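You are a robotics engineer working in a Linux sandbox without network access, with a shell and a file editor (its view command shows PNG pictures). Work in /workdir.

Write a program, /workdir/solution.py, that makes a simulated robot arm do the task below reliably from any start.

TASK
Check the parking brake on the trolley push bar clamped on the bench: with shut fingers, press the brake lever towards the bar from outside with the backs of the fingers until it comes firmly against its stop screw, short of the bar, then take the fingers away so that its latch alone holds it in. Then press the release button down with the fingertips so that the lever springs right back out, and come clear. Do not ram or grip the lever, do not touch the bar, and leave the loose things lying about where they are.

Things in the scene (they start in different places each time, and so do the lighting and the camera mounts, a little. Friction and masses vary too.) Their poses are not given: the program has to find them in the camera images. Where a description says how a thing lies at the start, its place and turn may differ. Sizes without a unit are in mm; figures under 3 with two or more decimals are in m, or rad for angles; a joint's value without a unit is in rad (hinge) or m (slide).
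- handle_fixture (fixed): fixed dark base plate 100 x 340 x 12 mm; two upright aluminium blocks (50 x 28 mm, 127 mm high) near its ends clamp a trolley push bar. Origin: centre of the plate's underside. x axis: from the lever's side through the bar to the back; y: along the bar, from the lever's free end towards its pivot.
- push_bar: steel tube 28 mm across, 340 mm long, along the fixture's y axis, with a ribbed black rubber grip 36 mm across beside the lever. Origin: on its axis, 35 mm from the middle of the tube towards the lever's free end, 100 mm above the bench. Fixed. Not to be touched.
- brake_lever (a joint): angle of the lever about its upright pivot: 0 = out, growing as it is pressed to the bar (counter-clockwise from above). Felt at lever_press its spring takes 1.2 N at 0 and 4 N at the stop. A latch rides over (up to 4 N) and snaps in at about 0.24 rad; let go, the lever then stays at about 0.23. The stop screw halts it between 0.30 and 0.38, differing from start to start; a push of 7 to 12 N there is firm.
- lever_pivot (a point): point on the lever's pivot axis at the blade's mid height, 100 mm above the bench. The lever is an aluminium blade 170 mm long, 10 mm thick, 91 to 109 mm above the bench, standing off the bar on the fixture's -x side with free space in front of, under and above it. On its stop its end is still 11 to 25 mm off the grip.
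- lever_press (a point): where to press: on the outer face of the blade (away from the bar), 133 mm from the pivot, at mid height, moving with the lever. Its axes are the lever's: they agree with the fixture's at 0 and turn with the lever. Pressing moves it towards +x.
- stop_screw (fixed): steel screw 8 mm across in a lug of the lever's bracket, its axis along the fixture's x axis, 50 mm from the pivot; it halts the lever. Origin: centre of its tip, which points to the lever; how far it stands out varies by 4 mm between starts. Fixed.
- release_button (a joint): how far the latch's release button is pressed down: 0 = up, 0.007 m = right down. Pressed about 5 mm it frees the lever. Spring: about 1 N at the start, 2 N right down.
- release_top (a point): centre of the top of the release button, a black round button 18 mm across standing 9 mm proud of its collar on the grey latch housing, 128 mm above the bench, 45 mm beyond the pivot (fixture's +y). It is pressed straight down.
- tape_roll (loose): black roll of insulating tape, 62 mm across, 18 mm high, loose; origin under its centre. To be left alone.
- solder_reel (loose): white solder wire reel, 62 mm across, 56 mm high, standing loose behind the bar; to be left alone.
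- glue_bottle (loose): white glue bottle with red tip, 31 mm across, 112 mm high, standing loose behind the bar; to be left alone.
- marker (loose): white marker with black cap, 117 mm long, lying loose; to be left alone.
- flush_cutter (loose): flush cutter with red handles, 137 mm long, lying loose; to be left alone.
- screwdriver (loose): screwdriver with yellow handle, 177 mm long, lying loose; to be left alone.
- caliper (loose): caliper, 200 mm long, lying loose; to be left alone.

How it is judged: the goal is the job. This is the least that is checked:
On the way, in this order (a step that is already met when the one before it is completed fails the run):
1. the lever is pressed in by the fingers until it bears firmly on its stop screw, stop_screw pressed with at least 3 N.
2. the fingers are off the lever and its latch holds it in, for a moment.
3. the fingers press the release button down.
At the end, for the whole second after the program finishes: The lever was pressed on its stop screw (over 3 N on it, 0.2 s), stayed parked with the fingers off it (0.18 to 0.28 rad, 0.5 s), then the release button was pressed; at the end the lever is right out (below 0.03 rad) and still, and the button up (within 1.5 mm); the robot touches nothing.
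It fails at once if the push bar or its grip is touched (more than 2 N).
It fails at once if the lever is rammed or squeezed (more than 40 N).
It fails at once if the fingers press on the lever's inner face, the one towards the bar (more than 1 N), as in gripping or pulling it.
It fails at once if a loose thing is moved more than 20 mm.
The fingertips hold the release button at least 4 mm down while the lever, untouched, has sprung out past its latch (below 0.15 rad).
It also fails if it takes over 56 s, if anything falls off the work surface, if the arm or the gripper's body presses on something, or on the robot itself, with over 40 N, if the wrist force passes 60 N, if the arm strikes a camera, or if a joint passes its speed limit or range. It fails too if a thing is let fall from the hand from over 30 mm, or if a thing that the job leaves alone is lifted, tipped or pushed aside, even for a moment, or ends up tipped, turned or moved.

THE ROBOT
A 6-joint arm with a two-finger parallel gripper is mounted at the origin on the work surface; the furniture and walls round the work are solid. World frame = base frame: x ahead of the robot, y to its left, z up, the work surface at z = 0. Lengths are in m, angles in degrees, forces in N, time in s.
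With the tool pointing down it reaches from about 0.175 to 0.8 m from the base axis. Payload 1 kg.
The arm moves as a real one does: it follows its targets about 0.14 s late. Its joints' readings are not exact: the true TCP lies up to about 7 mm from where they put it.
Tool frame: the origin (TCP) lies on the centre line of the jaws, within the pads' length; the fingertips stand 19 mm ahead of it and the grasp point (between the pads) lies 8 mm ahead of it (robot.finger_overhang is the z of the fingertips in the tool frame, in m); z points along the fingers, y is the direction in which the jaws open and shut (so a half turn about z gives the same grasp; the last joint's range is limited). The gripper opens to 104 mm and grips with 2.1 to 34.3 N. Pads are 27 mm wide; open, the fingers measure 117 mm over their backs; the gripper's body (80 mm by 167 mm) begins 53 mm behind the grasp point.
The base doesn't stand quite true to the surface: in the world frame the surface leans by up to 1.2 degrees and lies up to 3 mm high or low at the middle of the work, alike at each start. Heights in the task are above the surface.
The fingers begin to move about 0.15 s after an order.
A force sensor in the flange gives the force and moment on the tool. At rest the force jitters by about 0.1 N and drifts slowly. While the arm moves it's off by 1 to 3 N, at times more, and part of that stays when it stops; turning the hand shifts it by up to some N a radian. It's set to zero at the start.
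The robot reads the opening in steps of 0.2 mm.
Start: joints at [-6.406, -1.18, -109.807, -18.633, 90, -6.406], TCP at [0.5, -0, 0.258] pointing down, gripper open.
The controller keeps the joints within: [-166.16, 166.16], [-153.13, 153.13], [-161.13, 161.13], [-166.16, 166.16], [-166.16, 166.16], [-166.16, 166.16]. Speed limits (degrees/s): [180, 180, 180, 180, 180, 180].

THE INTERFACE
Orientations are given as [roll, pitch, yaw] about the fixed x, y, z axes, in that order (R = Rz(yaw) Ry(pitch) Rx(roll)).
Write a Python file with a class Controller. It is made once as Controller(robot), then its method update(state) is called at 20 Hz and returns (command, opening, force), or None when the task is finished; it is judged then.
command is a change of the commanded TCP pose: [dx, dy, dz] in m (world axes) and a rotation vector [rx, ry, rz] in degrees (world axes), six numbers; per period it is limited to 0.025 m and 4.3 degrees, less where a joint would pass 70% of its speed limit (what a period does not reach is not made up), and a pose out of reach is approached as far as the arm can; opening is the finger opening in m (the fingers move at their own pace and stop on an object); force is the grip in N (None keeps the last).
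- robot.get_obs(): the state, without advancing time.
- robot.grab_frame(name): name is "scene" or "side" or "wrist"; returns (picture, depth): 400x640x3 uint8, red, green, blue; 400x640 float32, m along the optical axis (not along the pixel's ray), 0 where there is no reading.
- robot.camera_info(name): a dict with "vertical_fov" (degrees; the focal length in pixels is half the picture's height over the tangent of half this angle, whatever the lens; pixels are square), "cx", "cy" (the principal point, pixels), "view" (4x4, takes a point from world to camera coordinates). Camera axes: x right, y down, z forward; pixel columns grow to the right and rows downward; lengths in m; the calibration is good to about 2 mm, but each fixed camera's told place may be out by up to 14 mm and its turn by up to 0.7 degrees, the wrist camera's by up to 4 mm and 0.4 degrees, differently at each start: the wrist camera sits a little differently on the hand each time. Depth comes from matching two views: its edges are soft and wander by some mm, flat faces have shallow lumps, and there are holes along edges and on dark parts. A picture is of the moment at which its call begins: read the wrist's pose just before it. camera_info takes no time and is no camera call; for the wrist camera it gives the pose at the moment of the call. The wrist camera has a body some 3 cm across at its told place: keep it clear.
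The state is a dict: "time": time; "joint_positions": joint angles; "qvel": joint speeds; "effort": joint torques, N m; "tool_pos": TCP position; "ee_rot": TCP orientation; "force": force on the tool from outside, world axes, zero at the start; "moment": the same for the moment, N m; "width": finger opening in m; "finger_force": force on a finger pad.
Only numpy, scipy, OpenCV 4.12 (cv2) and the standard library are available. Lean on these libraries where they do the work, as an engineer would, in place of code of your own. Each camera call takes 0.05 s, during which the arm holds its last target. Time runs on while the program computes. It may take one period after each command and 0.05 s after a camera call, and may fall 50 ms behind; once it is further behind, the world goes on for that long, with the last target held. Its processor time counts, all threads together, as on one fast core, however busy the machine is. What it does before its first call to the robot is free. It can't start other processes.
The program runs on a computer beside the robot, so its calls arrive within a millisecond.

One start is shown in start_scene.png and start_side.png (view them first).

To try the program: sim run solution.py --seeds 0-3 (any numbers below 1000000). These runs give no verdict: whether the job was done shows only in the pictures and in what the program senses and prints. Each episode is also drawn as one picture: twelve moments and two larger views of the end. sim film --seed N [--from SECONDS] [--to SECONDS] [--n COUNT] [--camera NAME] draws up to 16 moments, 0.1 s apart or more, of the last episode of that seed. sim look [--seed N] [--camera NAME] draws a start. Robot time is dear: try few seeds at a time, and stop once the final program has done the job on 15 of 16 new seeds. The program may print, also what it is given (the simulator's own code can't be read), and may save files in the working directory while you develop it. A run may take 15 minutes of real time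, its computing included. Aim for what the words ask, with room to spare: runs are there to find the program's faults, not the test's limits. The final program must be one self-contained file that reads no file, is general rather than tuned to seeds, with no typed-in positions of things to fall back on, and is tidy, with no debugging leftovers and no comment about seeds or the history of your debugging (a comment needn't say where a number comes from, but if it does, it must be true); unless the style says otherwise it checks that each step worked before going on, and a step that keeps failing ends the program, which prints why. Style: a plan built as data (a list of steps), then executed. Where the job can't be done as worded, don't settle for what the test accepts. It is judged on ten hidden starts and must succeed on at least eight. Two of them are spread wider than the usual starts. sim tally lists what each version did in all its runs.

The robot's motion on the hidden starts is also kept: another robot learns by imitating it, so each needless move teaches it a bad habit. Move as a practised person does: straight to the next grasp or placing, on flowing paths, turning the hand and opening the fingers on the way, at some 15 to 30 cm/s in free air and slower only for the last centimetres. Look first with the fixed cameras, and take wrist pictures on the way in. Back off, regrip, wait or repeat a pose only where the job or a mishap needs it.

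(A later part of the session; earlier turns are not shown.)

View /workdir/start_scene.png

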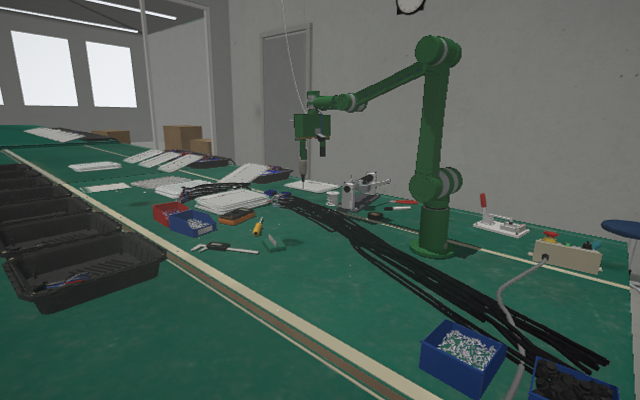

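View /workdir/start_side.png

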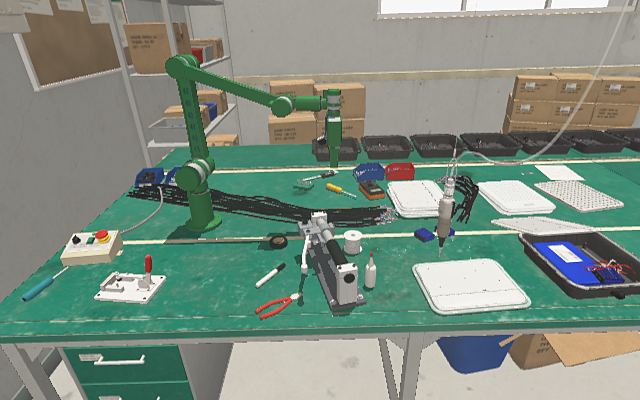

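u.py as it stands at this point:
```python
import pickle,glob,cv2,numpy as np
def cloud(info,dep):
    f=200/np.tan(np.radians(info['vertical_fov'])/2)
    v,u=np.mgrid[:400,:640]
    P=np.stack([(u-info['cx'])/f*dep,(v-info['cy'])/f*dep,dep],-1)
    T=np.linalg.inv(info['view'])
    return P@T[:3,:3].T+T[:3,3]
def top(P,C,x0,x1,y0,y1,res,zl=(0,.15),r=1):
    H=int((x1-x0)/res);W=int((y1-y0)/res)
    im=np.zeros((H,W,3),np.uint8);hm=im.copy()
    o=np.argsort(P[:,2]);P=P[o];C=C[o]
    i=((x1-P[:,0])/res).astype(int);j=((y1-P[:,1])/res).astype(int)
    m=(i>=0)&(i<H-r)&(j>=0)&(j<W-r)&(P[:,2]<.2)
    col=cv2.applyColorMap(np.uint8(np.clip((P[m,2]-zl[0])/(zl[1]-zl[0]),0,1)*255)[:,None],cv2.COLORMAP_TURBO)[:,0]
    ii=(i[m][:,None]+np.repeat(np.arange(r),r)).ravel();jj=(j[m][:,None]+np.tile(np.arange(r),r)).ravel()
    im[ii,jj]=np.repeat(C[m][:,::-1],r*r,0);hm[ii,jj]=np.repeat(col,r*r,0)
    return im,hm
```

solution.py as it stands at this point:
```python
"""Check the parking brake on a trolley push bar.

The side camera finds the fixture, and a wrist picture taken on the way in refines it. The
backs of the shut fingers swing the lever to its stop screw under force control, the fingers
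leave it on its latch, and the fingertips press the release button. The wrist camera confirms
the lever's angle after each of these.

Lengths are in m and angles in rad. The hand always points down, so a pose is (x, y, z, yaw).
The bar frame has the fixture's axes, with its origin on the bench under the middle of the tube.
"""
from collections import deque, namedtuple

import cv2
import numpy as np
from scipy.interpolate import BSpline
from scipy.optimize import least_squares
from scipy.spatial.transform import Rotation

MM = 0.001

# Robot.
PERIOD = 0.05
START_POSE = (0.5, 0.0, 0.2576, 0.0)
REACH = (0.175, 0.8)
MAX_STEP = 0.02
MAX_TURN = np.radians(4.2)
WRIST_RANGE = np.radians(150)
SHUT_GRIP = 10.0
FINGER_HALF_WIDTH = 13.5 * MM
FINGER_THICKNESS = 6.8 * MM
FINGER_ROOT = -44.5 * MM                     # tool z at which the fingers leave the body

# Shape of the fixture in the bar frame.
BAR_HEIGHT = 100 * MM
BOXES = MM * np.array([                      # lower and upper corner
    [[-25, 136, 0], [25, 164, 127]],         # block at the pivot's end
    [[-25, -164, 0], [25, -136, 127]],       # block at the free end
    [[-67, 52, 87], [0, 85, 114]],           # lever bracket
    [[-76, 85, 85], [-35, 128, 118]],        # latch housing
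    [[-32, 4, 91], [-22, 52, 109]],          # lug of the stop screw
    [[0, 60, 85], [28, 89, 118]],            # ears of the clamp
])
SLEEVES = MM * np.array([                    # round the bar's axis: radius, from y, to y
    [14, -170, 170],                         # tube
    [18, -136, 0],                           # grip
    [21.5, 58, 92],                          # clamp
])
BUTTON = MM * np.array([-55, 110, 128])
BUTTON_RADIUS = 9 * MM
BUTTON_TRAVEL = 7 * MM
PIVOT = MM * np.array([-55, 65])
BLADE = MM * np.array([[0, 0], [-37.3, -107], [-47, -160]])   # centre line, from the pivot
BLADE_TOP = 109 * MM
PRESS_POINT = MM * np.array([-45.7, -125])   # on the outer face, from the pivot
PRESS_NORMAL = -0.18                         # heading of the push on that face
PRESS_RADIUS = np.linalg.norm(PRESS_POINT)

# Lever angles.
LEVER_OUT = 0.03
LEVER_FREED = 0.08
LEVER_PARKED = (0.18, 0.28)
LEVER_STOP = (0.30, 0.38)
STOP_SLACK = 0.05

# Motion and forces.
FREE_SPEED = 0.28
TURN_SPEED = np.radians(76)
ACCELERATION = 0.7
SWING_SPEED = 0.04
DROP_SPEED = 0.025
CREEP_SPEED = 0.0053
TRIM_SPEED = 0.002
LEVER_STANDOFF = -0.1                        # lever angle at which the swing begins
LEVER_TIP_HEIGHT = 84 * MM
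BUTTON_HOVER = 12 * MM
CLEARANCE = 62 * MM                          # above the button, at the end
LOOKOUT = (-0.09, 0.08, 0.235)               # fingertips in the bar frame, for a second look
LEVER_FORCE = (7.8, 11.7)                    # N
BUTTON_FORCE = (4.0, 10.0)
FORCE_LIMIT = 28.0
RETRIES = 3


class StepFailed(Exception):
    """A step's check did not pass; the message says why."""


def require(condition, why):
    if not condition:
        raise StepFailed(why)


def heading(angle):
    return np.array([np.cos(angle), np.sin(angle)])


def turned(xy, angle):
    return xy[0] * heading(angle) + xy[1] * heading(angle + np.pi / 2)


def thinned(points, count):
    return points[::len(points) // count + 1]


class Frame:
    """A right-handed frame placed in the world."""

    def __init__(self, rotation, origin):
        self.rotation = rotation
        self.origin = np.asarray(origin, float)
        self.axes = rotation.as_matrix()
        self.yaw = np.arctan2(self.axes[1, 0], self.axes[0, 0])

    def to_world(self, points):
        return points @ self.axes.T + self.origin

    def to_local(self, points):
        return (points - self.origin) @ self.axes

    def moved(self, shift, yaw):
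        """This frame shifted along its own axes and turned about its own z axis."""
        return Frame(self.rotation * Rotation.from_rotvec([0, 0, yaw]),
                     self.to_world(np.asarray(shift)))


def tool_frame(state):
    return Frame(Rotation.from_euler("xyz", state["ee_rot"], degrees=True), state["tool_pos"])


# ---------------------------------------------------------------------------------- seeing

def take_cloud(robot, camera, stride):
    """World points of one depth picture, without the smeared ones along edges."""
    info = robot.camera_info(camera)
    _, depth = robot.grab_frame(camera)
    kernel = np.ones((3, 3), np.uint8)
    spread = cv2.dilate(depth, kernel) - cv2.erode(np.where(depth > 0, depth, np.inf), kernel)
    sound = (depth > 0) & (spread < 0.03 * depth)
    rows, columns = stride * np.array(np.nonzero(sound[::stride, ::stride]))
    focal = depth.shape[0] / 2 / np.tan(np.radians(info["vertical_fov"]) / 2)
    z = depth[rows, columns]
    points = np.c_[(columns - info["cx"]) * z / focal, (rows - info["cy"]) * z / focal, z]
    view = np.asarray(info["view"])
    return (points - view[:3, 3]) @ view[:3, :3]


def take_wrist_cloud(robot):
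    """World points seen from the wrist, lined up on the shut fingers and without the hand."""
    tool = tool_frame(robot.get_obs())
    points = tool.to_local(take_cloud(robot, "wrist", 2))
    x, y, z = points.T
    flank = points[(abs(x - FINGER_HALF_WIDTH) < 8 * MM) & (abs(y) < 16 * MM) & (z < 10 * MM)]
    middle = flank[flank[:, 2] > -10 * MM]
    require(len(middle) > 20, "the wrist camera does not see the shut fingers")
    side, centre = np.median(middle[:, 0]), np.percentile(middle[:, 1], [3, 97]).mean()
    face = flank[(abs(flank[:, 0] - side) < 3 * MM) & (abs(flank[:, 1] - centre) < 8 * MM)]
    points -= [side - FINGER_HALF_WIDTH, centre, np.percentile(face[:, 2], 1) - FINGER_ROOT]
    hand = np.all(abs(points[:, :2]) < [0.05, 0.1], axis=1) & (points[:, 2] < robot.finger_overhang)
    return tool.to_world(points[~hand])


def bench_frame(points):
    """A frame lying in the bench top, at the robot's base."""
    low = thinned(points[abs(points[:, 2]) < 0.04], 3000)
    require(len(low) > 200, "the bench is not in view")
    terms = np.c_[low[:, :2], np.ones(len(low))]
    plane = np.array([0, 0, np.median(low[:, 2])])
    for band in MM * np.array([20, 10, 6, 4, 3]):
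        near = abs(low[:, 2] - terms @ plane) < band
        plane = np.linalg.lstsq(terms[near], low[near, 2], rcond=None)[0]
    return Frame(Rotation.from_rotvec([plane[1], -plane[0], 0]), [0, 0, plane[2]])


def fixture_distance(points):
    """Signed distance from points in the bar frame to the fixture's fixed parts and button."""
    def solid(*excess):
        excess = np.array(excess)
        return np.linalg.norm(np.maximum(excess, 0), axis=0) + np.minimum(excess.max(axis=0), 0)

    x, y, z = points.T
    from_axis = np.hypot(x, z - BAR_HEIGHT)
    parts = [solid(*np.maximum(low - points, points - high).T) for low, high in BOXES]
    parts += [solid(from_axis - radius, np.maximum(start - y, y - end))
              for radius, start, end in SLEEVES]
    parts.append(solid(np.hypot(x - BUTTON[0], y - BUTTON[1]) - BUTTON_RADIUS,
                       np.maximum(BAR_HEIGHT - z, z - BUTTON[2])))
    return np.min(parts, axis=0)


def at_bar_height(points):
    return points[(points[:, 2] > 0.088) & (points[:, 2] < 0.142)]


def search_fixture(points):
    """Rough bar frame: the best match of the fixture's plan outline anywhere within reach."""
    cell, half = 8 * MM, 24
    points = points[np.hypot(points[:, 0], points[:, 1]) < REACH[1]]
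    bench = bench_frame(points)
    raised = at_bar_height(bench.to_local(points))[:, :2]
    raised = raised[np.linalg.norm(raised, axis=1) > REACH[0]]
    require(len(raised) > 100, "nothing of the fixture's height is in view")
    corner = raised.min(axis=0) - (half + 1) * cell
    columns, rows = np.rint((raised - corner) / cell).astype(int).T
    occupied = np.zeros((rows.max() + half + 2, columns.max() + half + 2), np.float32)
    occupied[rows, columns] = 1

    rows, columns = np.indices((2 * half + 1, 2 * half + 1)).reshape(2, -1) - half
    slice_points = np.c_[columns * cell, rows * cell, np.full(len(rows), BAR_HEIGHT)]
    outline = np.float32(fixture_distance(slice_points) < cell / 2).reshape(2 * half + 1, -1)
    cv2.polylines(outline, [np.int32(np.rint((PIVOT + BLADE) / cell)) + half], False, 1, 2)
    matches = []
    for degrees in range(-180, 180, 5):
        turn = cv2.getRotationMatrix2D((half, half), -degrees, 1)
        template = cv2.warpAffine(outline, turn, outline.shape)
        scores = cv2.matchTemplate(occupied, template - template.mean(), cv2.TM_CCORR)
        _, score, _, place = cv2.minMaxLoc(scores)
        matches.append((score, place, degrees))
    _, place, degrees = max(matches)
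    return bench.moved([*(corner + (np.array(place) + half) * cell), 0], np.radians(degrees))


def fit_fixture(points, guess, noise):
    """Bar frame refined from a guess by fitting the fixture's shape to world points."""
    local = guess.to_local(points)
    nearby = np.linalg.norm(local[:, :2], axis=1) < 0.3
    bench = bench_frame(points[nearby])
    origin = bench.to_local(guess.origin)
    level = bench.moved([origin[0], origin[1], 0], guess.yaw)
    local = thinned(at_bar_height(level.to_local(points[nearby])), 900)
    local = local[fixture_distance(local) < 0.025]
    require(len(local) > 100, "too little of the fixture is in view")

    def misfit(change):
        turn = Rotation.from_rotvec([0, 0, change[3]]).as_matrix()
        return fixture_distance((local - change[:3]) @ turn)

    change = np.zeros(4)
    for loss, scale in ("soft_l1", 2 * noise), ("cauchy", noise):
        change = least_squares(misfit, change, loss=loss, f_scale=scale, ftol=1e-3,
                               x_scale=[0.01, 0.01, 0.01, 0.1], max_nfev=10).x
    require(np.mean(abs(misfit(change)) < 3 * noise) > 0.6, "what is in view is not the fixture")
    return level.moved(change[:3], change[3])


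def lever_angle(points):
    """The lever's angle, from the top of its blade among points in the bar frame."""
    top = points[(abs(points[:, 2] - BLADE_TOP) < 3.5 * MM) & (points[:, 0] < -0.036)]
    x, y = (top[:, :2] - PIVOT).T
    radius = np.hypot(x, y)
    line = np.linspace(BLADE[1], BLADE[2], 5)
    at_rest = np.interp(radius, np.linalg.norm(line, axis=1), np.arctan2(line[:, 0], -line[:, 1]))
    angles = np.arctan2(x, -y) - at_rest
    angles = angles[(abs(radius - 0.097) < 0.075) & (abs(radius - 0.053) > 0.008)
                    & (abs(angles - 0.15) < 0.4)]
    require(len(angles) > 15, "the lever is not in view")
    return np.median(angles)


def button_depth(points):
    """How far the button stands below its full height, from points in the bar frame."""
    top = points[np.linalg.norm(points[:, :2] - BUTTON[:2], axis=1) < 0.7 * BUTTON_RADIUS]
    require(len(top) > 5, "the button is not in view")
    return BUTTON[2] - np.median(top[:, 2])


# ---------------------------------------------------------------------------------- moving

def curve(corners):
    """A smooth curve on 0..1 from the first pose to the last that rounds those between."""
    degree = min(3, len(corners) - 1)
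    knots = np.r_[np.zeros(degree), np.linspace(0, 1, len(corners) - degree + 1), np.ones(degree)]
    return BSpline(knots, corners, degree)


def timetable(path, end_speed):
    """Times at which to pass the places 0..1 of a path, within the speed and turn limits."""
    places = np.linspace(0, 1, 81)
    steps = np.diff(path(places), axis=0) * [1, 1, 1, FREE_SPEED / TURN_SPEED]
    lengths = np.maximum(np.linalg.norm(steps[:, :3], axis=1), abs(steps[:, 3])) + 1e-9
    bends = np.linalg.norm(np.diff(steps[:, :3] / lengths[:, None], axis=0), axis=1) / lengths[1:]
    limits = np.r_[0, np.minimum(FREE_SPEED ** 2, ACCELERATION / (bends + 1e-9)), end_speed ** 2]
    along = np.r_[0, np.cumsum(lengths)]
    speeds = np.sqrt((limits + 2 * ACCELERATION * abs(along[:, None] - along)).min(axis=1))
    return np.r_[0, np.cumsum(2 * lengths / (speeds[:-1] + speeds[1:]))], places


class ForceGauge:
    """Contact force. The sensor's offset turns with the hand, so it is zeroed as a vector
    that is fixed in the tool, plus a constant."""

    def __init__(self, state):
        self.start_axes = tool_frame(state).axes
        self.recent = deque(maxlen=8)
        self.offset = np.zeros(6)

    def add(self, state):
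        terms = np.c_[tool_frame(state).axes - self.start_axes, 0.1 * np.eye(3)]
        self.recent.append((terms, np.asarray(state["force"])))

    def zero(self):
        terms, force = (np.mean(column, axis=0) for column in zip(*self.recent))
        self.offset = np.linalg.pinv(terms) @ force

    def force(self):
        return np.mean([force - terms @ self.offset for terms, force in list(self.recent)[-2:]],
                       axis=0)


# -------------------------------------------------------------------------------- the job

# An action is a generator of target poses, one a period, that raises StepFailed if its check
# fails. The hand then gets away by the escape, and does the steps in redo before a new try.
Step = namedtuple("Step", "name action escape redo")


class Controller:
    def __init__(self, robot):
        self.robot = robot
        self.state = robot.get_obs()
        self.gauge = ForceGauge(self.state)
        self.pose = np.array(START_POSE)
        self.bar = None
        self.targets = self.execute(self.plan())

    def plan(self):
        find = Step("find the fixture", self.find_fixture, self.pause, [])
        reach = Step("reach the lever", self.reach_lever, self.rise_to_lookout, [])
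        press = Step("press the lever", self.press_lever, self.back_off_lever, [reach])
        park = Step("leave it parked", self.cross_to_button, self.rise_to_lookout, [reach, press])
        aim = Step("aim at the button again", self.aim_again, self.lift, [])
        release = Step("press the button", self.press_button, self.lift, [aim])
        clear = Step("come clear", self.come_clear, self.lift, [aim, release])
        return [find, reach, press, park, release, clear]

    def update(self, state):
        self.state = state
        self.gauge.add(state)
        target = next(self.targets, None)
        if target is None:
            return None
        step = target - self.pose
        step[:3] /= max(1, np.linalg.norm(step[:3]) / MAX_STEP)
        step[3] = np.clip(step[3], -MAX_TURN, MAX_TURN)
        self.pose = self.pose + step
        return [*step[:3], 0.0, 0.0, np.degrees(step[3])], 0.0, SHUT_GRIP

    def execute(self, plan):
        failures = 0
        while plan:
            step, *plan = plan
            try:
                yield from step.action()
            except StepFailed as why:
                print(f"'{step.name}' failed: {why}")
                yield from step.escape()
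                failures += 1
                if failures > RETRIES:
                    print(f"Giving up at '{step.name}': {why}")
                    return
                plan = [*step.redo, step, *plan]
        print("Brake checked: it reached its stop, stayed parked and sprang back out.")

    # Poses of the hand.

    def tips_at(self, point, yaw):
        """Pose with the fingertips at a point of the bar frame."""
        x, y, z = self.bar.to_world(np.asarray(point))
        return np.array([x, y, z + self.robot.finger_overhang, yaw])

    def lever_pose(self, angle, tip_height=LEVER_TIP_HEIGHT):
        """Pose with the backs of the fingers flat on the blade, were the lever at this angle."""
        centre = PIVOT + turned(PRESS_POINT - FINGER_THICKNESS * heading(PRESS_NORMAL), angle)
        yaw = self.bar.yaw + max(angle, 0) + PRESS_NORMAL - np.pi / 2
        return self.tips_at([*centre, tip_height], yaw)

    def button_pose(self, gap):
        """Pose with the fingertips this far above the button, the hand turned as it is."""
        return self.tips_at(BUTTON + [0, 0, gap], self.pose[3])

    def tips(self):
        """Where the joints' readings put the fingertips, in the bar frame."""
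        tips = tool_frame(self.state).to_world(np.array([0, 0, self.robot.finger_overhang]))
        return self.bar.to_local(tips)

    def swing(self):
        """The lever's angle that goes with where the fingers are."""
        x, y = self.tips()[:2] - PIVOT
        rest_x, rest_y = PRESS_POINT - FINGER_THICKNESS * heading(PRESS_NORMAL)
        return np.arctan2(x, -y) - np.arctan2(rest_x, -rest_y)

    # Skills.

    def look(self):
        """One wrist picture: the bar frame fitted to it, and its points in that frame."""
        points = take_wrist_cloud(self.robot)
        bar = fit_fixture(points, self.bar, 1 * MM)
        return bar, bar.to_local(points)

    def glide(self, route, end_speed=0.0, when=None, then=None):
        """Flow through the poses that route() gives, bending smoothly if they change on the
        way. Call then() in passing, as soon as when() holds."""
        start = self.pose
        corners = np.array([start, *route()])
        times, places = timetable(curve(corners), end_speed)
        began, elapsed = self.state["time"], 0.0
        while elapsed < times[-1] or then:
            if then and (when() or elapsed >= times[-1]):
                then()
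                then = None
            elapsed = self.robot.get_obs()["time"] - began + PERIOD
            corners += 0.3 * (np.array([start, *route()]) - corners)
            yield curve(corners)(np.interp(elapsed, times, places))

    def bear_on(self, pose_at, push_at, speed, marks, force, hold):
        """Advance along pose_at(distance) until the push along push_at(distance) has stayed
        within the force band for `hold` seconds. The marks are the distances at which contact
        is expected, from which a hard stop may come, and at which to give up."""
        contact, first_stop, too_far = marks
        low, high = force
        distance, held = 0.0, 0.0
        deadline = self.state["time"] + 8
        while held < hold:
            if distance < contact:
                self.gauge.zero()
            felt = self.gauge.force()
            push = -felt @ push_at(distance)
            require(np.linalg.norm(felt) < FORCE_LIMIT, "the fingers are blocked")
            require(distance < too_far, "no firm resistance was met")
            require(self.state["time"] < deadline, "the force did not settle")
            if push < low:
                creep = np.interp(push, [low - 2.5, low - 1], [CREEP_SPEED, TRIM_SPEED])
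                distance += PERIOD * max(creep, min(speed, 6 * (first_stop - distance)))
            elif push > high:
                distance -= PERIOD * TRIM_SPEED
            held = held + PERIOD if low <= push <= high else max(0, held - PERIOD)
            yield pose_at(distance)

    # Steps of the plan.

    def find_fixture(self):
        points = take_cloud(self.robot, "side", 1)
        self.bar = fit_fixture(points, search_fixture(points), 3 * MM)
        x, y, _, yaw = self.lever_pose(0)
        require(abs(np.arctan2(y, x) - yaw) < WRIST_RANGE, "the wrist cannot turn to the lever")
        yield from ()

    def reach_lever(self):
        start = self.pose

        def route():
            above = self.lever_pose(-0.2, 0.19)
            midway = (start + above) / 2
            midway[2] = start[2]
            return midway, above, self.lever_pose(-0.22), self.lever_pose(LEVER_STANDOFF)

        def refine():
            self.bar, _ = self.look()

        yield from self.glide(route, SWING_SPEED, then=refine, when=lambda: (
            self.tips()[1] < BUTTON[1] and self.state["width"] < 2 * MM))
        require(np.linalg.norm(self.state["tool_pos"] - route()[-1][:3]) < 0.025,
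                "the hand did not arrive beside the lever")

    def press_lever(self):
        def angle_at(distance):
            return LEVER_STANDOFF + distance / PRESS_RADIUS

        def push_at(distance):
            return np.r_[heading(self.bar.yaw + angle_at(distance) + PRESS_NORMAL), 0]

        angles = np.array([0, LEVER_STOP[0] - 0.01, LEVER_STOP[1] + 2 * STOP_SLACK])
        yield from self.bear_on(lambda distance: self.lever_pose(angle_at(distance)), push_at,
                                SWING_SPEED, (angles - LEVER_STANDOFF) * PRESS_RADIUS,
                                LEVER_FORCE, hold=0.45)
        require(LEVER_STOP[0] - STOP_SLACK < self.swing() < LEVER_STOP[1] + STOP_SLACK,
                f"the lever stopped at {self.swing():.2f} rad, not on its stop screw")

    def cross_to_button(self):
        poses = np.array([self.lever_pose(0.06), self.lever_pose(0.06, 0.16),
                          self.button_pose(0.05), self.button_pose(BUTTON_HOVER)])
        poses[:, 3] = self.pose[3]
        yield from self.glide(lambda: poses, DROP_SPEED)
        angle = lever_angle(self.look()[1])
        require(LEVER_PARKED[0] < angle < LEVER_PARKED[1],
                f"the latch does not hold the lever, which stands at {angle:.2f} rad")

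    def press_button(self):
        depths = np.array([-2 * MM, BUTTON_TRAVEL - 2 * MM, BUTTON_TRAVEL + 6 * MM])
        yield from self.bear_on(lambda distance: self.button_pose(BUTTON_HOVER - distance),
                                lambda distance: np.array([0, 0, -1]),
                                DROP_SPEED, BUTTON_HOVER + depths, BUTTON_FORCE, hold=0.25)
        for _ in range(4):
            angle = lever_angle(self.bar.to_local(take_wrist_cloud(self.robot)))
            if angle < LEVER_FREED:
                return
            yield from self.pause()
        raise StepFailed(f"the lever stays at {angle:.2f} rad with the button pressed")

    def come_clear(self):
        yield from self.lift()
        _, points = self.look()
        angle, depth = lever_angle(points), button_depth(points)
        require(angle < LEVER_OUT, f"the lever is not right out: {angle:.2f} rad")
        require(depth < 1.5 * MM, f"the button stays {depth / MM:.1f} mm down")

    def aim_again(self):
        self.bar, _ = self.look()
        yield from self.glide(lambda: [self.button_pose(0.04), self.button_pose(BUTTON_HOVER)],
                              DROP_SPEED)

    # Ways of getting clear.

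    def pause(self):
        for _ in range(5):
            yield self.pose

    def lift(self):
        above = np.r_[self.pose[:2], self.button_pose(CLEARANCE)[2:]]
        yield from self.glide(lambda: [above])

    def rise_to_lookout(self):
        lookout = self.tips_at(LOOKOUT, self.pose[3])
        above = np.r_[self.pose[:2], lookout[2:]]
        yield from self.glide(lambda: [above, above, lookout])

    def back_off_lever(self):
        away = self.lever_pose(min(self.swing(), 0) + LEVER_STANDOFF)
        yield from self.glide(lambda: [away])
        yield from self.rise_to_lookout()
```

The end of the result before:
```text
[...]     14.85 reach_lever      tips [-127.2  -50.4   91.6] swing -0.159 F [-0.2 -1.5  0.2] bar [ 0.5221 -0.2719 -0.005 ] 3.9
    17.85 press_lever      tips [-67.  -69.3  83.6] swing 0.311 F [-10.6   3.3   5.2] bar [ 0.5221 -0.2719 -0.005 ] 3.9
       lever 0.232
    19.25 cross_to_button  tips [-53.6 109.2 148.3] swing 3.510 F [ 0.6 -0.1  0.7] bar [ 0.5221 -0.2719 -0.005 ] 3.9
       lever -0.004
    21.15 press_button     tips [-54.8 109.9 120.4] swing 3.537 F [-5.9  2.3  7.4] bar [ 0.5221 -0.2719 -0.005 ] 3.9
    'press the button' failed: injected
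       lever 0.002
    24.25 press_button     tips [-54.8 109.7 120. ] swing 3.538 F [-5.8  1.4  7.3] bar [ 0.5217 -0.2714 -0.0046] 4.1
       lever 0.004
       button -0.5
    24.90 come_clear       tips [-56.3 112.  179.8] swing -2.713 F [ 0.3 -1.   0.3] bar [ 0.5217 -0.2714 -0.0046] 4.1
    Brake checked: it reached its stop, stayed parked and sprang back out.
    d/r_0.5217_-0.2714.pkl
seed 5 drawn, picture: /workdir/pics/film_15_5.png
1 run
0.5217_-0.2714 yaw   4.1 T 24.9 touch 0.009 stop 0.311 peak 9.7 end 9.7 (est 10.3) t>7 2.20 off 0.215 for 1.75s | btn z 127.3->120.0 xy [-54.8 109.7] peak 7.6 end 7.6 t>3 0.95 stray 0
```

```bash
cd /workdir; mv d/r_* old; cat > basin.py <<'E'
from u import *
import solution as S,time
class Rb:
    finger_overhang=.019
    def __init__(s,f): s.f=f
    def camera_info(s,n): return s.f[2]
    def grab_frame(s,n): return s.f[3:]
    def get_obs(s): return s.f[1]
rng=np.random.default_rng(0)
for f in sorted(glob.glob('old/r_*')):
    fr,log=pickle.load(open(f,'rb'))
    P=S.take_cloud(Rb(fr[0]),'side',1);b=S.fit_fixture(P,S.search_fixture(P),.003)
    W=S.take_wrist_cloud(Rb(fr[1]));b=S.fit_fixture(W,b,.001);b=S.fit_fixture(W,b,.001)
    out=[];T=[]
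    for r in (.015,.025,.035,.045):
        e=[]
        for a in np.arange(16)*np.pi/8:
            t=time.time()
            try:
                c=S.fit_fixture(W,b.moved([*(r*S.heading(a)),rng.uniform(-.015,.015)],rng.uniform(-.05,.05)),.001)
                q=np.array([[-.055,.11,.128],[-.1,-.06,.1]]);e.append(np.linalg.norm(c.to_world(q)-b.to_world(q),axis=1).max()*1e3)
            except S.StepFailed: e.append(np.nan)
            T.append(time.time()-t)
        out.append('%d: max %.1f refused %d'%(r*1e3,np.nanmax(e),np.isnan(e).sum()))
    print(out,'%.3f'%max(T))
E
OMP_NUM_THREADS=1 python3 basin.py
```

```text
['15: max 0.2 refused 0', '25: max 0.2 refused 0', '35: max 0.6 refused 0', '45: max 31.2 refused 2'] 0.028
['15: max 0.1 refused 0', '25: max 0.2 refused 0', '35: max 1.0 refused 0', '45: max 15.1 refused 6'] 0.032
['15: max 0.3 refused 0', '25: max 0.3 refused 0', '35: max 0.8 refused 0', '45: max 18.4 refused 1'] 0.026
['15: max 0.2 refused 0', '25: max 0.3 refused 0', '35: max 0.7 refused 0', '45: max 8.7 refused 4'] 0.025
['15: max 0.3 refused 0', '25: max 0.4 refused 0', '35: max 0.5 refused 0', '45: max 26.5 refused 3'] 0.025
['15: max 0.3 refused 0', '25: max 0.4 refused 0', '35: max 0.9 refused 0', '45: max 28.8 refused 0'] 0.027
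```

```bash
cd /workdir; python3 - <<'E'
s=open('solution.py').read()
i=s.index("    local = local[fixture_distance(local) < 0.025]");j=s.index("    return level.moved(change[:3]")
s=s[:i]+'''
    def misfit(change, chosen):
        turn = Rotation.from_rotvec([0, 0, change[3]]).as_matrix()
        return fixture_distance((chosen - change[:3]) @ turn)

    change = np.zeros(4)
    for gate, loss, scale in (0.05, "soft_l1", 3), (0.025, "soft_l1", 2), (0.025, "cauchy", 1):
        chosen = local[misfit(change, local) < gate]
        require(len(chosen) > 100, "too little of the fixture is in view")
        change = least_squares(misfit, change, loss=loss, f_scale=scale * noise, ftol=1e-3,
                               x_scale=[0.01, 0.01, 0.01, 0.1], max_nfev=10, args=(chosen,)).x
    require(np.mean(abs(misfit(change, chosen)) < 3 * noise) > 0.7,
            "what is in view is not the fixture")
'''+s[j:]
open('solution.py','w').write(s)
E
OMP_NUM_THREADS=1 python3 basin.py; cat solution.py; awk 'length>100' solution.py
```

```text
['15: max 0.1 refused 0', '25: max 0.1 refused 0', '35: max 0.1 refused 0', '45: max 4.7 refused 0'] 0.035
['15: max 0.0 refused 0', '25: max 0.1 refused 0', '35: max 0.0 refused 0', '45: max 0.2 refused 0'] 0.034
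['15: max 0.1 refused 0', '25: max 0.1 refused 0', '35: max 0.2 refused 0', '45: max 0.2 refused 0'] 0.034
['15: max 0.1 refused 0', '25: max 0.1 refused 0', '35: max 0.1 refused 0', '45: max 0.1 refused 0'] 0.032
['15: max 0.2 refused 0', '25: max 0.2 refused 0', '35: max 0.2 refused 3', '45: max 0.2 refused 5'] 0.042
['15: max 0.0 refused 0', '25: max 0.1 refused 0', '35: max 0.2 refused 1', '45: max 0.1 refused 4'] 0.034
"""Check the parking brake on a trolley push bar.

The side camera finds the fixture, and a wrist picture taken on the way in refines it. The
backs of the shut fingers swing the lever to its stop screw under force control, the fingers
leave it on its latch, and the fingertips press the release button. The wrist camera confirms
the lever's angle after each of these.

Lengths are in m and angles in rad. The hand always points down, so a pose is (x, y, z, yaw).
The bar frame has the fixture's axes, with its origin on the bench under the middle of the tube.
"""
from collections import deque, namedtuple

import cv2
import numpy as np
from scipy.interpolate import BSpline
from scipy.optimize import least_squares
from scipy.spatial.transform import Rotation

MM = 0.001

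# Robot.
PERIOD = 0.05
START_POSE = (0.5, 0.0, 0.2576, 0.0)
REACH = (0.175, 0.8)
MAX_STEP = 0.02
MAX_TURN = np.radians(4.2)
WRIST_RANGE = np.radians(150)
SHUT_GRIP = 10.0
FINGER_HALF_WIDTH = 13.5 * MM
FINGER_THICKNESS = 6.8 * MM
FINGER_ROOT = -44.5 * MM                     # tool z at which the fingers leave the body

# Shape of the fixture in the bar frame.
BAR_HEIGHT = 100 * MM
BOXES = MM * np.array([                      # lower and upper corner
    [[-25, 136, 0], [25, 164, 127]],         # block at the pivot's end
    [[-25, -164, 0], [25, -136, 127]],       # block at the free end
    [[-67, 52, 87], [0, 85, 114]],           # lever bracket
    [[-76, 85, 85], [-35, 128, 118]],        # latch housing
    [[-32, 4, 91], [-22, 52, 109]],          # lug of the stop screw
    [[0, 60, 85], [28, 89, 118]],            # ears of the clamp
])
SLEEVES = MM * np.array([                    # round the bar's axis: radius, from y, to y
    [14, -170, 170],                         # tube
    [18, -136, 0],                           # grip
    [21.5, 58, 92],                          # clamp
])
BUTTON = MM * np.array([-55, 110, 128])
BUTTON_RADIUS = 9 * MM
BUTTON_TRAVEL = 7 * MM
PIVOT = MM * np.array([-55, 65])
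BLADE = MM * np.array([[0, 0], [-37.3, -107], [-47, -160]])   # centre line, from the pivot
BLADE_TOP = 109 * MM
PRESS_POINT = MM * np.array([-45.7, -125])   # on the outer face, from the pivot
PRESS_NORMAL = -0.18                         # heading of the push on that face
PRESS_RADIUS = np.linalg.norm(PRESS_POINT)

# Lever angles.
LEVER_OUT = 0.03
LEVER_FREED = 0.08
LEVER_PARKED = (0.18, 0.28)
LEVER_STOP = (0.30, 0.38)
STOP_SLACK = 0.05

# Motion and forces.
FREE_SPEED = 0.28
TURN_SPEED = np.radians(76)
ACCELERATION = 0.7
SWING_SPEED = 0.04
DROP_SPEED = 0.025
CREEP_SPEED = 0.0053
TRIM_SPEED = 0.002
LEVER_STANDOFF = -0.1                        # lever angle at which the swing begins
LEVER_TIP_HEIGHT = 84 * MM
BUTTON_HOVER = 12 * MM
CLEARANCE = 62 * MM                          # above the button, at the end
LOOKOUT = (-0.09, 0.08, 0.235)               # fingertips in the bar frame, for a second look
LEVER_FORCE = (7.8, 11.7)                    # N
BUTTON_FORCE = (4.0, 10.0)
FORCE_LIMIT = 28.0
RETRIES = 3


class StepFailed(Exception):
    """A step's check did not pass; the message says why."""


def require(condition, why):
    if not condition:
        raise StepFailed(why)


def heading(angle):
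    return np.array([np.cos(angle), np.sin(angle)])


def turned(xy, angle):
    return xy[0] * heading(angle) + xy[1] * heading(angle + np.pi / 2)


def thinned(points, count):
    return points[::len(points) // count + 1]


class Frame:
    """A right-handed frame placed in the world."""

    def __init__(self, rotation, origin):
        self.rotation = rotation
        self.origin = np.asarray(origin, float)
        self.axes = rotation.as_matrix()
        self.yaw = np.arctan2(self.axes[1, 0], self.axes[0, 0])

    def to_world(self, points):
        return points @ self.axes.T + self.origin

    def to_local(self, points):
        return (points - self.origin) @ self.axes

    def moved(self, shift, yaw):
        """This frame shifted along its own axes and turned about its own z axis."""
        return Frame(self.rotation * Rotation.from_rotvec([0, 0, yaw]),
                     self.to_world(np.asarray(shift)))


def tool_frame(state):
    return Frame(Rotation.from_euler("xyz", state["ee_rot"], degrees=True), state["tool_pos"])


# ---------------------------------------------------------------------------------- seeing

def take_cloud(robot, camera, stride):
    """World points of one depth picture, without the smeared ones along edges."""
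    info = robot.camera_info(camera)
    _, depth = robot.grab_frame(camera)
    kernel = np.ones((3, 3), np.uint8)
    spread = cv2.dilate(depth, kernel) - cv2.erode(np.where(depth > 0, depth, np.inf), kernel)
    sound = (depth > 0) & (spread < 0.03 * depth)
    rows, columns = stride * np.array(np.nonzero(sound[::stride, ::stride]))
    focal = depth.shape[0] / 2 / np.tan(np.radians(info["vertical_fov"]) / 2)
    z = depth[rows, columns]
    points = np.c_[(columns - info["cx"]) * z / focal, (rows - info["cy"]) * z / focal, z]
    view = np.asarray(info["view"])
    return (points - view[:3, 3]) @ view[:3, :3]


def take_wrist_cloud(robot):
    """World points seen from the wrist, lined up on the shut fingers and without the hand."""
    tool = tool_frame(robot.get_obs())
    points = tool.to_local(take_cloud(robot, "wrist", 2))
    x, y, z = points.T
    flank = points[(abs(x - FINGER_HALF_WIDTH) < 8 * MM) & (abs(y) < 16 * MM) & (z < 10 * MM)]
    middle = flank[flank[:, 2] > -10 * MM]
    require(len(middle) > 20, "the wrist camera does not see the shut fingers")
    side, centre = np.median(middle[:, 0]), np.percentile(middle[:, 1], [3, 97]).mean()
    face = flank[(abs(flank[:, 0] - side) < 3 * MM) & (abs(flank[:, 1] - centre) < 8 * MM)]
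    points -= [side - FINGER_HALF_WIDTH, centre, np.percentile(face[:, 2], 1) - FINGER_ROOT]
    hand = np.all(abs(points[:, :2]) < [0.05, 0.1], axis=1) & (points[:, 2] < robot.finger_overhang)
    return tool.to_world(points[~hand])


def bench_frame(points):
    """A frame lying in the bench top, at the robot's base."""
    low = thinned(points[abs(points[:, 2]) < 0.04], 3000)
    require(len(low) > 200, "the bench is not in view")
    terms = np.c_[low[:, :2], np.ones(len(low))]
    plane = np.array([0, 0, np.median(low[:, 2])])
    for band in MM * np.array([20, 10, 6, 4, 3]):
        near = abs(low[:, 2] - terms @ plane) < band
        plane = np.linalg.lstsq(terms[near], low[near, 2], rcond=None)[0]
    return Frame(Rotation.from_rotvec([plane[1], -plane[0], 0]), [0, 0, plane[2]])


def fixture_distance(points):
    """Signed distance from points in the bar frame to the fixture's fixed parts and button."""
    def solid(*excess):
        excess = np.array(excess)
        return np.linalg.norm(np.maximum(excess, 0), axis=0) + np.minimum(excess.max(axis=0), 0)

    x, y, z = points.T
    from_axis = np.hypot(x, z - BAR_HEIGHT)
    parts = [solid(*np.maximum(low - points, points - high).T) for low, high in BOXES]
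    parts += [solid(from_axis - radius, np.maximum(start - y, y - end))
              for radius, start, end in SLEEVES]
    parts.append(solid(np.hypot(x - BUTTON[0], y - BUTTON[1]) - BUTTON_RADIUS,
                       np.maximum(BAR_HEIGHT - z, z - BUTTON[2])))
    return np.min(parts, axis=0)


def at_bar_height(points):
    return points[(points[:, 2] > 0.088) & (points[:, 2] < 0.142)]


def search_fixture(points):
    """Rough bar frame: the best match of the fixture's plan outline anywhere within reach."""
    cell, half = 8 * MM, 24
    points = points[np.hypot(points[:, 0], points[:, 1]) < REACH[1]]
    bench = bench_frame(points)
    raised = at_bar_height(bench.to_local(points))[:, :2]
    raised = raised[np.linalg.norm(raised, axis=1) > REACH[0]]
    require(len(raised) > 100, "nothing of the fixture's height is in view")
    corner = raised.min(axis=0) - (half + 1) * cell
    columns, rows = np.rint((raised - corner) / cell).astype(int).T
    occupied = np.zeros((rows.max() + half + 2, columns.max() + half + 2), np.float32)
    occupied[rows, columns] = 1

    rows, columns = np.indices((2 * half + 1, 2 * half + 1)).reshape(2, -1) - half
    slice_points = np.c_[columns * cell, rows * cell, np.full(len(rows), BAR_HEIGHT)]
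    outline = np.float32(fixture_distance(slice_points) < cell / 2).reshape(2 * half + 1, -1)
    cv2.polylines(outline, [np.int32(np.rint((PIVOT + BLADE) / cell)) + half], False, 1, 2)
    matches = []
    for degrees in range(-180, 180, 5):
        turn = cv2.getRotationMatrix2D((half, half), -degrees, 1)
        template = cv2.warpAffine(outline, turn, outline.shape)
        scores = cv2.matchTemplate(occupied, template - template.mean(), cv2.TM_CCORR)
        _, score, _, place = cv2.minMaxLoc(scores)
        matches.append((score, place, degrees))
    _, place, degrees = max(matches)
    return bench.moved([*(corner + (np.array(place) + half) * cell), 0], np.radians(degrees))


def fit_fixture(points, guess, noise):
    """Bar frame refined from a guess by fitting the fixture's shape to world points."""
    local = guess.to_local(points)
    nearby = np.linalg.norm(local[:, :2], axis=1) < 0.3
    bench = bench_frame(points[nearby])
    origin = bench.to_local(guess.origin)
    level = bench.moved([origin[0], origin[1], 0], guess.yaw)
    local = thinned(at_bar_height(level.to_local(points[nearby])), 900)

    def misfit(change, chosen):
        turn = Rotation.from_rotvec([0, 0, change[3]]).as_matrix()
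        return fixture_distance((chosen - change[:3]) @ turn)

    change = np.zeros(4)
    for gate, loss, scale in (0.05, "soft_l1", 3), (0.025, "soft_l1", 2), (0.025, "cauchy", 1):
        chosen = local[misfit(change, local) < gate]
        require(len(chosen) > 100, "too little of the fixture is in view")
        change = least_squares(misfit, change, loss=loss, f_scale=scale * noise, ftol=1e-3,
                               x_scale=[0.01, 0.01, 0.01, 0.1], max_nfev=10, args=(chosen,)).x
    require(np.mean(abs(misfit(change, chosen)) < 3 * noise) > 0.7,
            "what is in view is not the fixture")
    return level.moved(change[:3], change[3])


def lever_angle(points):
    """The lever's angle, from the top of its blade among points in the bar frame."""
    top = points[(abs(points[:, 2] - BLADE_TOP) < 3.5 * MM) & (points[:, 0] < -0.036)]
    x, y = (top[:, :2] - PIVOT).T
    radius = np.hypot(x, y)
    line = np.linspace(BLADE[1], BLADE[2], 5)
    at_rest = np.interp(radius, np.linalg.norm(line, axis=1), np.arctan2(line[:, 0], -line[:, 1]))
    angles = np.arctan2(x, -y) - at_rest
    angles = angles[(abs(radius - 0.097) < 0.075) & (abs(radius - 0.053) > 0.008)
                    & (abs(angles - 0.15) < 0.4)]
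    require(len(angles) > 15, "the lever is not in view")
    return np.median(angles)


def button_depth(points):
    """How far the button stands below its full height, from points in the bar frame."""
    top = points[np.linalg.norm(points[:, :2] - BUTTON[:2], axis=1) < 0.7 * BUTTON_RADIUS]
    require(len(top) > 5, "the button is not in view")
    return BUTTON[2] - np.median(top[:, 2])


# ---------------------------------------------------------------------------------- moving

def curve(corners):
    """A smooth curve on 0..1 from the first pose to the last that rounds those between."""
    degree = min(3, len(corners) - 1)
    knots = np.r_[np.zeros(degree), np.linspace(0, 1, len(corners) - degree + 1), np.ones(degree)]
    return BSpline(knots, corners, degree)


def timetable(path, end_speed):
    """Times at which to pass the places 0..1 of a path, within the speed and turn limits."""
    places = np.linspace(0, 1, 81)
    steps = np.diff(path(places), axis=0) * [1, 1, 1, FREE_SPEED / TURN_SPEED]
    lengths = np.maximum(np.linalg.norm(steps[:, :3], axis=1), abs(steps[:, 3])) + 1e-9
    bends = np.linalg.norm(np.diff(steps[:, :3] / lengths[:, None], axis=0), axis=1) / lengths[1:]
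    limits = np.r_[0, np.minimum(FREE_SPEED ** 2, ACCELERATION / (bends + 1e-9)), end_speed ** 2]
    along = np.r_[0, np.cumsum(lengths)]
    speeds = np.sqrt((limits + 2 * ACCELERATION * abs(along[:, None] - along)).min(axis=1))
    return np.r_[0, np.cumsum(2 * lengths / (speeds[:-1] + speeds[1:]))], places


class ForceGauge:
    """Contact force. The sensor's offset turns with the hand, so it is zeroed as a vector
    that is fixed in the tool, plus a constant."""

    def __init__(self, state):
        self.start_axes = tool_frame(state).axes
        self.recent = deque(maxlen=8)
        self.offset = np.zeros(6)

    def add(self, state):
        terms = np.c_[tool_frame(state).axes - self.start_axes, 0.1 * np.eye(3)]
        self.recent.append((terms, np.asarray(state["force"])))

    def zero(self):
        terms, force = (np.mean(column, axis=0) for column in zip(*self.recent))
        self.offset = np.linalg.pinv(terms) @ force

    def force(self):
        return np.mean([force - terms @ self.offset for terms, force in list(self.recent)[-2:]],
                       axis=0)


# -------------------------------------------------------------------------------- the job

# An action is a generator of target poses, one a period, that raises StepFailed if its check
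# fails. The hand then gets away by the escape, and does the steps in redo before a new try.
Step = namedtuple("Step", "name action escape redo")


class Controller:
    def __init__(self, robot):
        self.robot = robot
        self.state = robot.get_obs()
        self.gauge = ForceGauge(self.state)
        self.pose = np.array(START_POSE)
        self.bar = None
        self.targets = self.execute(self.plan())

    def plan(self):
        find = Step("find the fixture", self.find_fixture, self.pause, [])
        reach = Step("reach the lever", self.reach_lever, self.rise_to_lookout, [])
        press = Step("press the lever", self.press_lever, self.back_off_lever, [reach])
        park = Step("leave it parked", self.cross_to_button, self.rise_to_lookout, [reach, press])
        aim = Step("aim at the button again", self.aim_again, self.lift, [])
        release = Step("press the button", self.press_button, self.lift, [aim])
        clear = Step("come clear", self.come_clear, self.lift, [aim, release])
        return [find, reach, press, park, release, clear]

    def update(self, state):
        self.state = state
        self.gauge.add(state)
        target = next(self.targets, None)
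        if target is None:
            return None
        step = target - self.pose
        step[:3] /= max(1, np.linalg.norm(step[:3]) / MAX_STEP)
        step[3] = np.clip(step[3], -MAX_TURN, MAX_TURN)
        self.pose = self.pose + step
        return [*step[:3], 0.0, 0.0, np.degrees(step[3])], 0.0, SHUT_GRIP

    def execute(self, plan):
        failures = 0
        while plan:
            step, *plan = plan
            try:
                yield from step.action()
            except StepFailed as why:
                print(f"'{step.name}' failed: {why}")
                yield from step.escape()
                failures += 1
                if failures > RETRIES:
                    print(f"Giving up at '{step.name}': {why}")
                    return
                plan = [*step.redo, step, *plan]
        print("Brake checked: it reached its stop, stayed parked and sprang back out.")

    # Poses of the hand.

    def tips_at(self, point, yaw):
        """Pose with the fingertips at a point of the bar frame."""
        x, y, z = self.bar.to_world(np.asarray(point))
        return np.array([x, y, z + self.robot.finger_overhang, yaw])

    def lever_pose(self, angle, tip_height=LEVER_TIP_HEIGHT):
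        """Pose with the backs of the fingers flat on the blade, were the lever at this angle."""
        centre = PIVOT + turned(PRESS_POINT - FINGER_THICKNESS * heading(PRESS_NORMAL), angle)
        yaw = self.bar.yaw + max(angle, 0) + PRESS_NORMAL - np.pi / 2
        return self.tips_at([*centre, tip_height], yaw)

    def button_pose(self, gap):
        """Pose with the fingertips this far above the button, the hand turned as it is."""
        return self.tips_at(BUTTON + [0, 0, gap], self.pose[3])

    def tips(self):
        """Where the joints' readings put the fingertips, in the bar frame."""
        tips = tool_frame(self.state).to_world(np.array([0, 0, self.robot.finger_overhang]))
        return self.bar.to_local(tips)

    def swing(self):
        """The lever's angle that goes with where the fingers are."""
        x, y = self.tips()[:2] - PIVOT
        rest_x, rest_y = PRESS_POINT - FINGER_THICKNESS * heading(PRESS_NORMAL)
        return np.arctan2(x, -y) - np.arctan2(rest_x, -rest_y)

    # Skills.

    def look(self):
        """One wrist picture: the bar frame fitted to it, and its points in that frame."""
        points = take_wrist_cloud(self.robot)
        bar = fit_fixture(points, self.bar, 1 * MM)
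        return bar, bar.to_local(points)

    def glide(self, route, end_speed=0.0, when=None, then=None):
        """Flow through the poses that route() gives, bending smoothly if they change on the
        way. Call then() in passing, as soon as when() holds."""
        start = self.pose
        corners = np.array([start, *route()])
        times, places = timetable(curve(corners), end_speed)
        began, elapsed = self.state["time"], 0.0
        while elapsed < times[-1] or then:
            if then and (when() or elapsed >= times[-1]):
                then()
                then = None
            elapsed = self.robot.get_obs()["time"] - began + PERIOD
            corners += 0.3 * (np.array([start, *route()]) - corners)
            yield curve(corners)(np.interp(elapsed, times, places))

    def bear_on(self, pose_at, push_at, speed, marks, force, hold):
        """Advance along pose_at(distance) until the push along push_at(distance) has stayed
        within the force band for `hold` seconds. The marks are the distances at which contact
        is expected, from which a hard stop may come, and at which to give up."""
        contact, first_stop, too_far = marks
        low, high = force
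        distance, held = 0.0, 0.0
        deadline = self.state["time"] + 8
        while held < hold:
            if distance < contact:
                self.gauge.zero()
            felt = self.gauge.force()
            push = -felt @ push_at(distance)
            require(np.linalg.norm(felt) < FORCE_LIMIT, "the fingers are blocked")
            require(distance < too_far, "no firm resistance was met")
            require(self.state["time"] < deadline, "the force did not settle")
            if push < low:
                creep = np.interp(push, [low - 2.5, low - 1], [CREEP_SPEED, TRIM_SPEED])
                distance += PERIOD * max(creep, min(speed, 6 * (first_stop - distance)))
            elif push > high:
                distance -= PERIOD * TRIM_SPEED
            held = held + PERIOD if low <= push <= high else max(0, held - PERIOD)
            yield pose_at(distance)

    # Steps of the plan.

    def find_fixture(self):
        points = take_cloud(self.robot, "side", 1)
        self.bar = fit_fixture(points, search_fixture(points), 3 * MM)
        x, y, _, yaw = self.lever_pose(0)
        require(abs(np.arctan2(y, x) - yaw) < WRIST_RANGE, "the wrist cannot turn to the lever")
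        yield from ()

    def reach_lever(self):
        start = self.pose

        def route():
            above = self.lever_pose(-0.2, 0.19)
            midway = (start + above) / 2
            midway[2] = start[2]
            return midway, above, self.lever_pose(-0.22), self.lever_pose(LEVER_STANDOFF)

        def refine():
            self.bar, _ = self.look()

        yield from self.glide(route, SWING_SPEED, then=refine, when=lambda: (
            self.tips()[1] < BUTTON[1] and self.state["width"] < 2 * MM))
        require(np.linalg.norm(self.state["tool_pos"] - route()[-1][:3]) < 0.025,
                "the hand did not arrive beside the lever")

    def press_lever(self):
        def angle_at(distance):
            return LEVER_STANDOFF + distance / PRESS_RADIUS

        def push_at(distance):
            return np.r_[heading(self.bar.yaw + angle_at(distance) + PRESS_NORMAL), 0]

        angles = np.array([0, LEVER_STOP[0] - 0.01, LEVER_STOP[1] + 2 * STOP_SLACK])
        yield from self.bear_on(lambda distance: self.lever_pose(angle_at(distance)), push_at,
                                SWING_SPEED, (angles - LEVER_STANDOFF) * PRESS_RADIUS,
                                LEVER_FORCE, hold=0.45)
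        require(LEVER_STOP[0] - STOP_SLACK < self.swing() < LEVER_STOP[1] + STOP_SLACK,
                f"the lever stopped at {self.swing():.2f} rad, not on its stop screw")

    def cross_to_button(self):
        poses = np.array([self.lever_pose(0.06), self.lever_pose(0.06, 0.16),
                          self.button_pose(0.05), self.button_pose(BUTTON_HOVER)])
        poses[:, 3] = self.pose[3]
        yield from self.glide(lambda: poses, DROP_SPEED)
        angle = lever_angle(self.look()[1])
        require(LEVER_PARKED[0] < angle < LEVER_PARKED[1],
                f"the latch does not hold the lever, which stands at {angle:.2f} rad")

    def press_button(self):
        depths = np.array([-2 * MM, BUTTON_TRAVEL - 2 * MM, BUTTON_TRAVEL + 6 * MM])
        yield from self.bear_on(lambda distance: self.button_pose(BUTTON_HOVER - distance),
                                lambda distance: np.array([0, 0, -1]),
                                DROP_SPEED, BUTTON_HOVER + depths, BUTTON_FORCE, hold=0.25)
        for _ in range(4):
            angle = lever_angle(self.bar.to_local(take_wrist_cloud(self.robot)))
            if angle < LEVER_FREED:
                return
            yield from self.pause()
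        raise StepFailed(f"the lever stays at {angle:.2f} rad with the button pressed")

    def come_clear(self):
        yield from self.lift()
        _, points = self.look()
        angle, depth = lever_angle(points), button_depth(points)
        require(angle < LEVER_OUT, f"the lever is not right out: {angle:.2f} rad")
        require(depth < 1.5 * MM, f"the button stays {depth / MM:.1f} mm down")

    def aim_again(self):
        self.bar, _ = self.look()
        yield from self.glide(lambda: [self.button_pose(0.04), self.button_pose(BUTTON_HOVER)],
                              DROP_SPEED)

    # Ways of getting clear.

    def pause(self):
        for _ in range(5):
            yield self.pose

    def lift(self):
        above = np.r_[self.pose[:2], self.button_pose(CLEARANCE)[2:]]
        yield from self.glide(lambda: [above])

    def rise_to_lookout(self):
        lookout = self.tips_at(LOOKOUT, self.pose[3])
        above = np.r_[self.pose[:2], lookout[2:]]
        yield from self.glide(lambda: [above, above, lookout])

    def back_off_lever(self):
        away = self.lever_pose(min(self.swing(), 0) + LEVER_STANDOFF)
        yield from self.glide(lambda: [away])
        yield from self.rise_to_lookout()
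```

```bash
cd /workdir; python3 - <<'E'
s=open('solution.py').read()
def rep(a,b):
    global s
    assert s.count(a)==1,a
    s=s.replace(a,b)
rep("""The wrist camera confirms
the lever's angle after each of these.""","""The wrist camera confirms
that the lever is parked, that it springs out, and that the button comes back up.""")
rep("""    angles = angles[(abs(radius - 0.097) < 0.075) & (abs(radius - 0.053) > 0.008)
                    & (abs(angles - 0.15) < 0.4)]
""","""    bare = (radius > 22 * MM) & (radius < 172 * MM) & (abs(radius - BOSS_RADIUS) > 8 * MM)
    angles = angles[bare & (angles > -0.25) & (angles < 0.55)]
""")
rep("BLADE_TOP = 109 * MM\n","BLADE_TOP = 109 * MM\nBOSS_RADIUS = 53 * MM                        # from the pivot to the boss that meets the screw\n")
rep("# Motion and forces.","# Motion (m/s, rad/s, m/s^2) and forces (N).")
rep("(7.8, 11.7)                    # N","(7.8, 11.7)")
open('solution.py','w').write(s)
E
cat solution.py tail.py > dev.py; sim run dev.py --seeds 100-105 | grep -E "^seed.*(ran|fail|err)|peaks|failed|Giving|lever [-0]|button [-0]|Brake|Error" | tr -s ' ' | paste -sd' ' | sed 's/seed /\nseed /g; s/(forces smoothed[^:]*://g'; python3 sum.py
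```

View /workdir/a.png

```text

seed 100: ran (11.7 s)  peaks  {'wrist_N': 12.73, 'joint_speed': 0.37}  lever 0.230  lever -0.005  lever 0.006  button -0.9  Brake checked: it reached its stop, stayed parked and sprang back out. 
seed 101: ran (10.55 s)  peaks  {'wrist_N': 12.48, 'joint_speed': 0.35}  lever 0.231  lever 0.005  lever 0.005  button -0.9  Brake checked: it reached its stop, stayed parked and sprang back out. 
seed 102: ran (11.5 s)  peaks  {'wrist_N': 13.22, 'joint_speed': 0.36}  lever 0.227  lever -0.010  lever 0.008  button -0.4  Brake checked: it reached its stop, stayed parked and sprang back out. 
seed 103: ran (11.7 s)  peaks  {'wrist_N': 10.56, 'joint_speed': 0.33}  lever 0.234  lever 0.002  lever 0.009  button -0.4  Brake checked: it reached its stop, stayed parked and sprang back out. 
seed 104: ran (10.9 s)  peaks  {'wrist_N': 12.81, 'joint_speed': 0.29}  lever 0.232  lever 0.004  lever 0.005  button -0.7  Brake checked: it reached its stop, stayed parked and sprang back out. 
seed 105: ran (10.2 s)  peaks  {'wrist_N': 15.29, 'joint_speed': 0.34}  lever 0.230  lever -0.015  lever 0.007  button -0.8  Brake checked: it reached its stop, stayed parked and sprang back out.
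0.5583_-0.2217 yaw -11.4 T 10.2 touch -0.005 stop 0.351 peak 10.4 end 10.4 (est 11.6) t>7 0.70 off 0.236 for 1.75s | btn z 127.4->120.7 xy [-54.8 110. ] peak 5.4 end 5.4 t>3 0.45 stray 0
0.5738_-0.2682 yaw  -6.5 T 9.2 touch -0.005 stop 0.332 peak 10.6 end 10.6 (est 10.3) t>7 0.70 off 0.217 for 1.70s | btn z 128.5->121.6 xy [-54.8 109.9] peak 6.2 end 6.2 t>3 0.45 stray 0
0.5525_-0.1780 yaw  12.1 T 10.3 touch -0.004 stop 0.375 peak 9.3 end 9.3 (est 9.5) t>7 0.70 off 0.225 for 1.75s | btn z 127.4->120.5 xy [-54.8 109.9] peak 7.9 end 7.9 t>3 0.55 stray 0
0.5217_-0.1459 yaw  -8.9 T 10.3 touch -0.005 stop 0.379 peak 10.4 end 10.4 (est 11.9) t>7 0.70 off 0.227 for 1.70s | btn z 128.7->122.0 xy [-54.8 110. ] peak 6.5 end 6.5 t>3 0.45 stray 0
0.5842_-0.3238 yaw   1.0 T 9.6 touch 0.009 stop 0.337 peak 9.8 end 9.8 (est 10.1) t>7 0.75 off 0.219 for 1.75s | btn z 127.5->120.8 xy [-54.9 109.9] peak 6.0 end 6.0 t>3 0.55 stray 0
0.5103_-0.2216 yaw -11.3 T 8.8 touch -0.019 stop 0.314 peak 11.3 end 11.3 (est 11.3) t>7 0.70 off 0.193 for 1.70s | btn z 128.3->121.0 xy [-54.8 110.1] peak 7.0 end 7.0 t>3 0.50 stray 0
```

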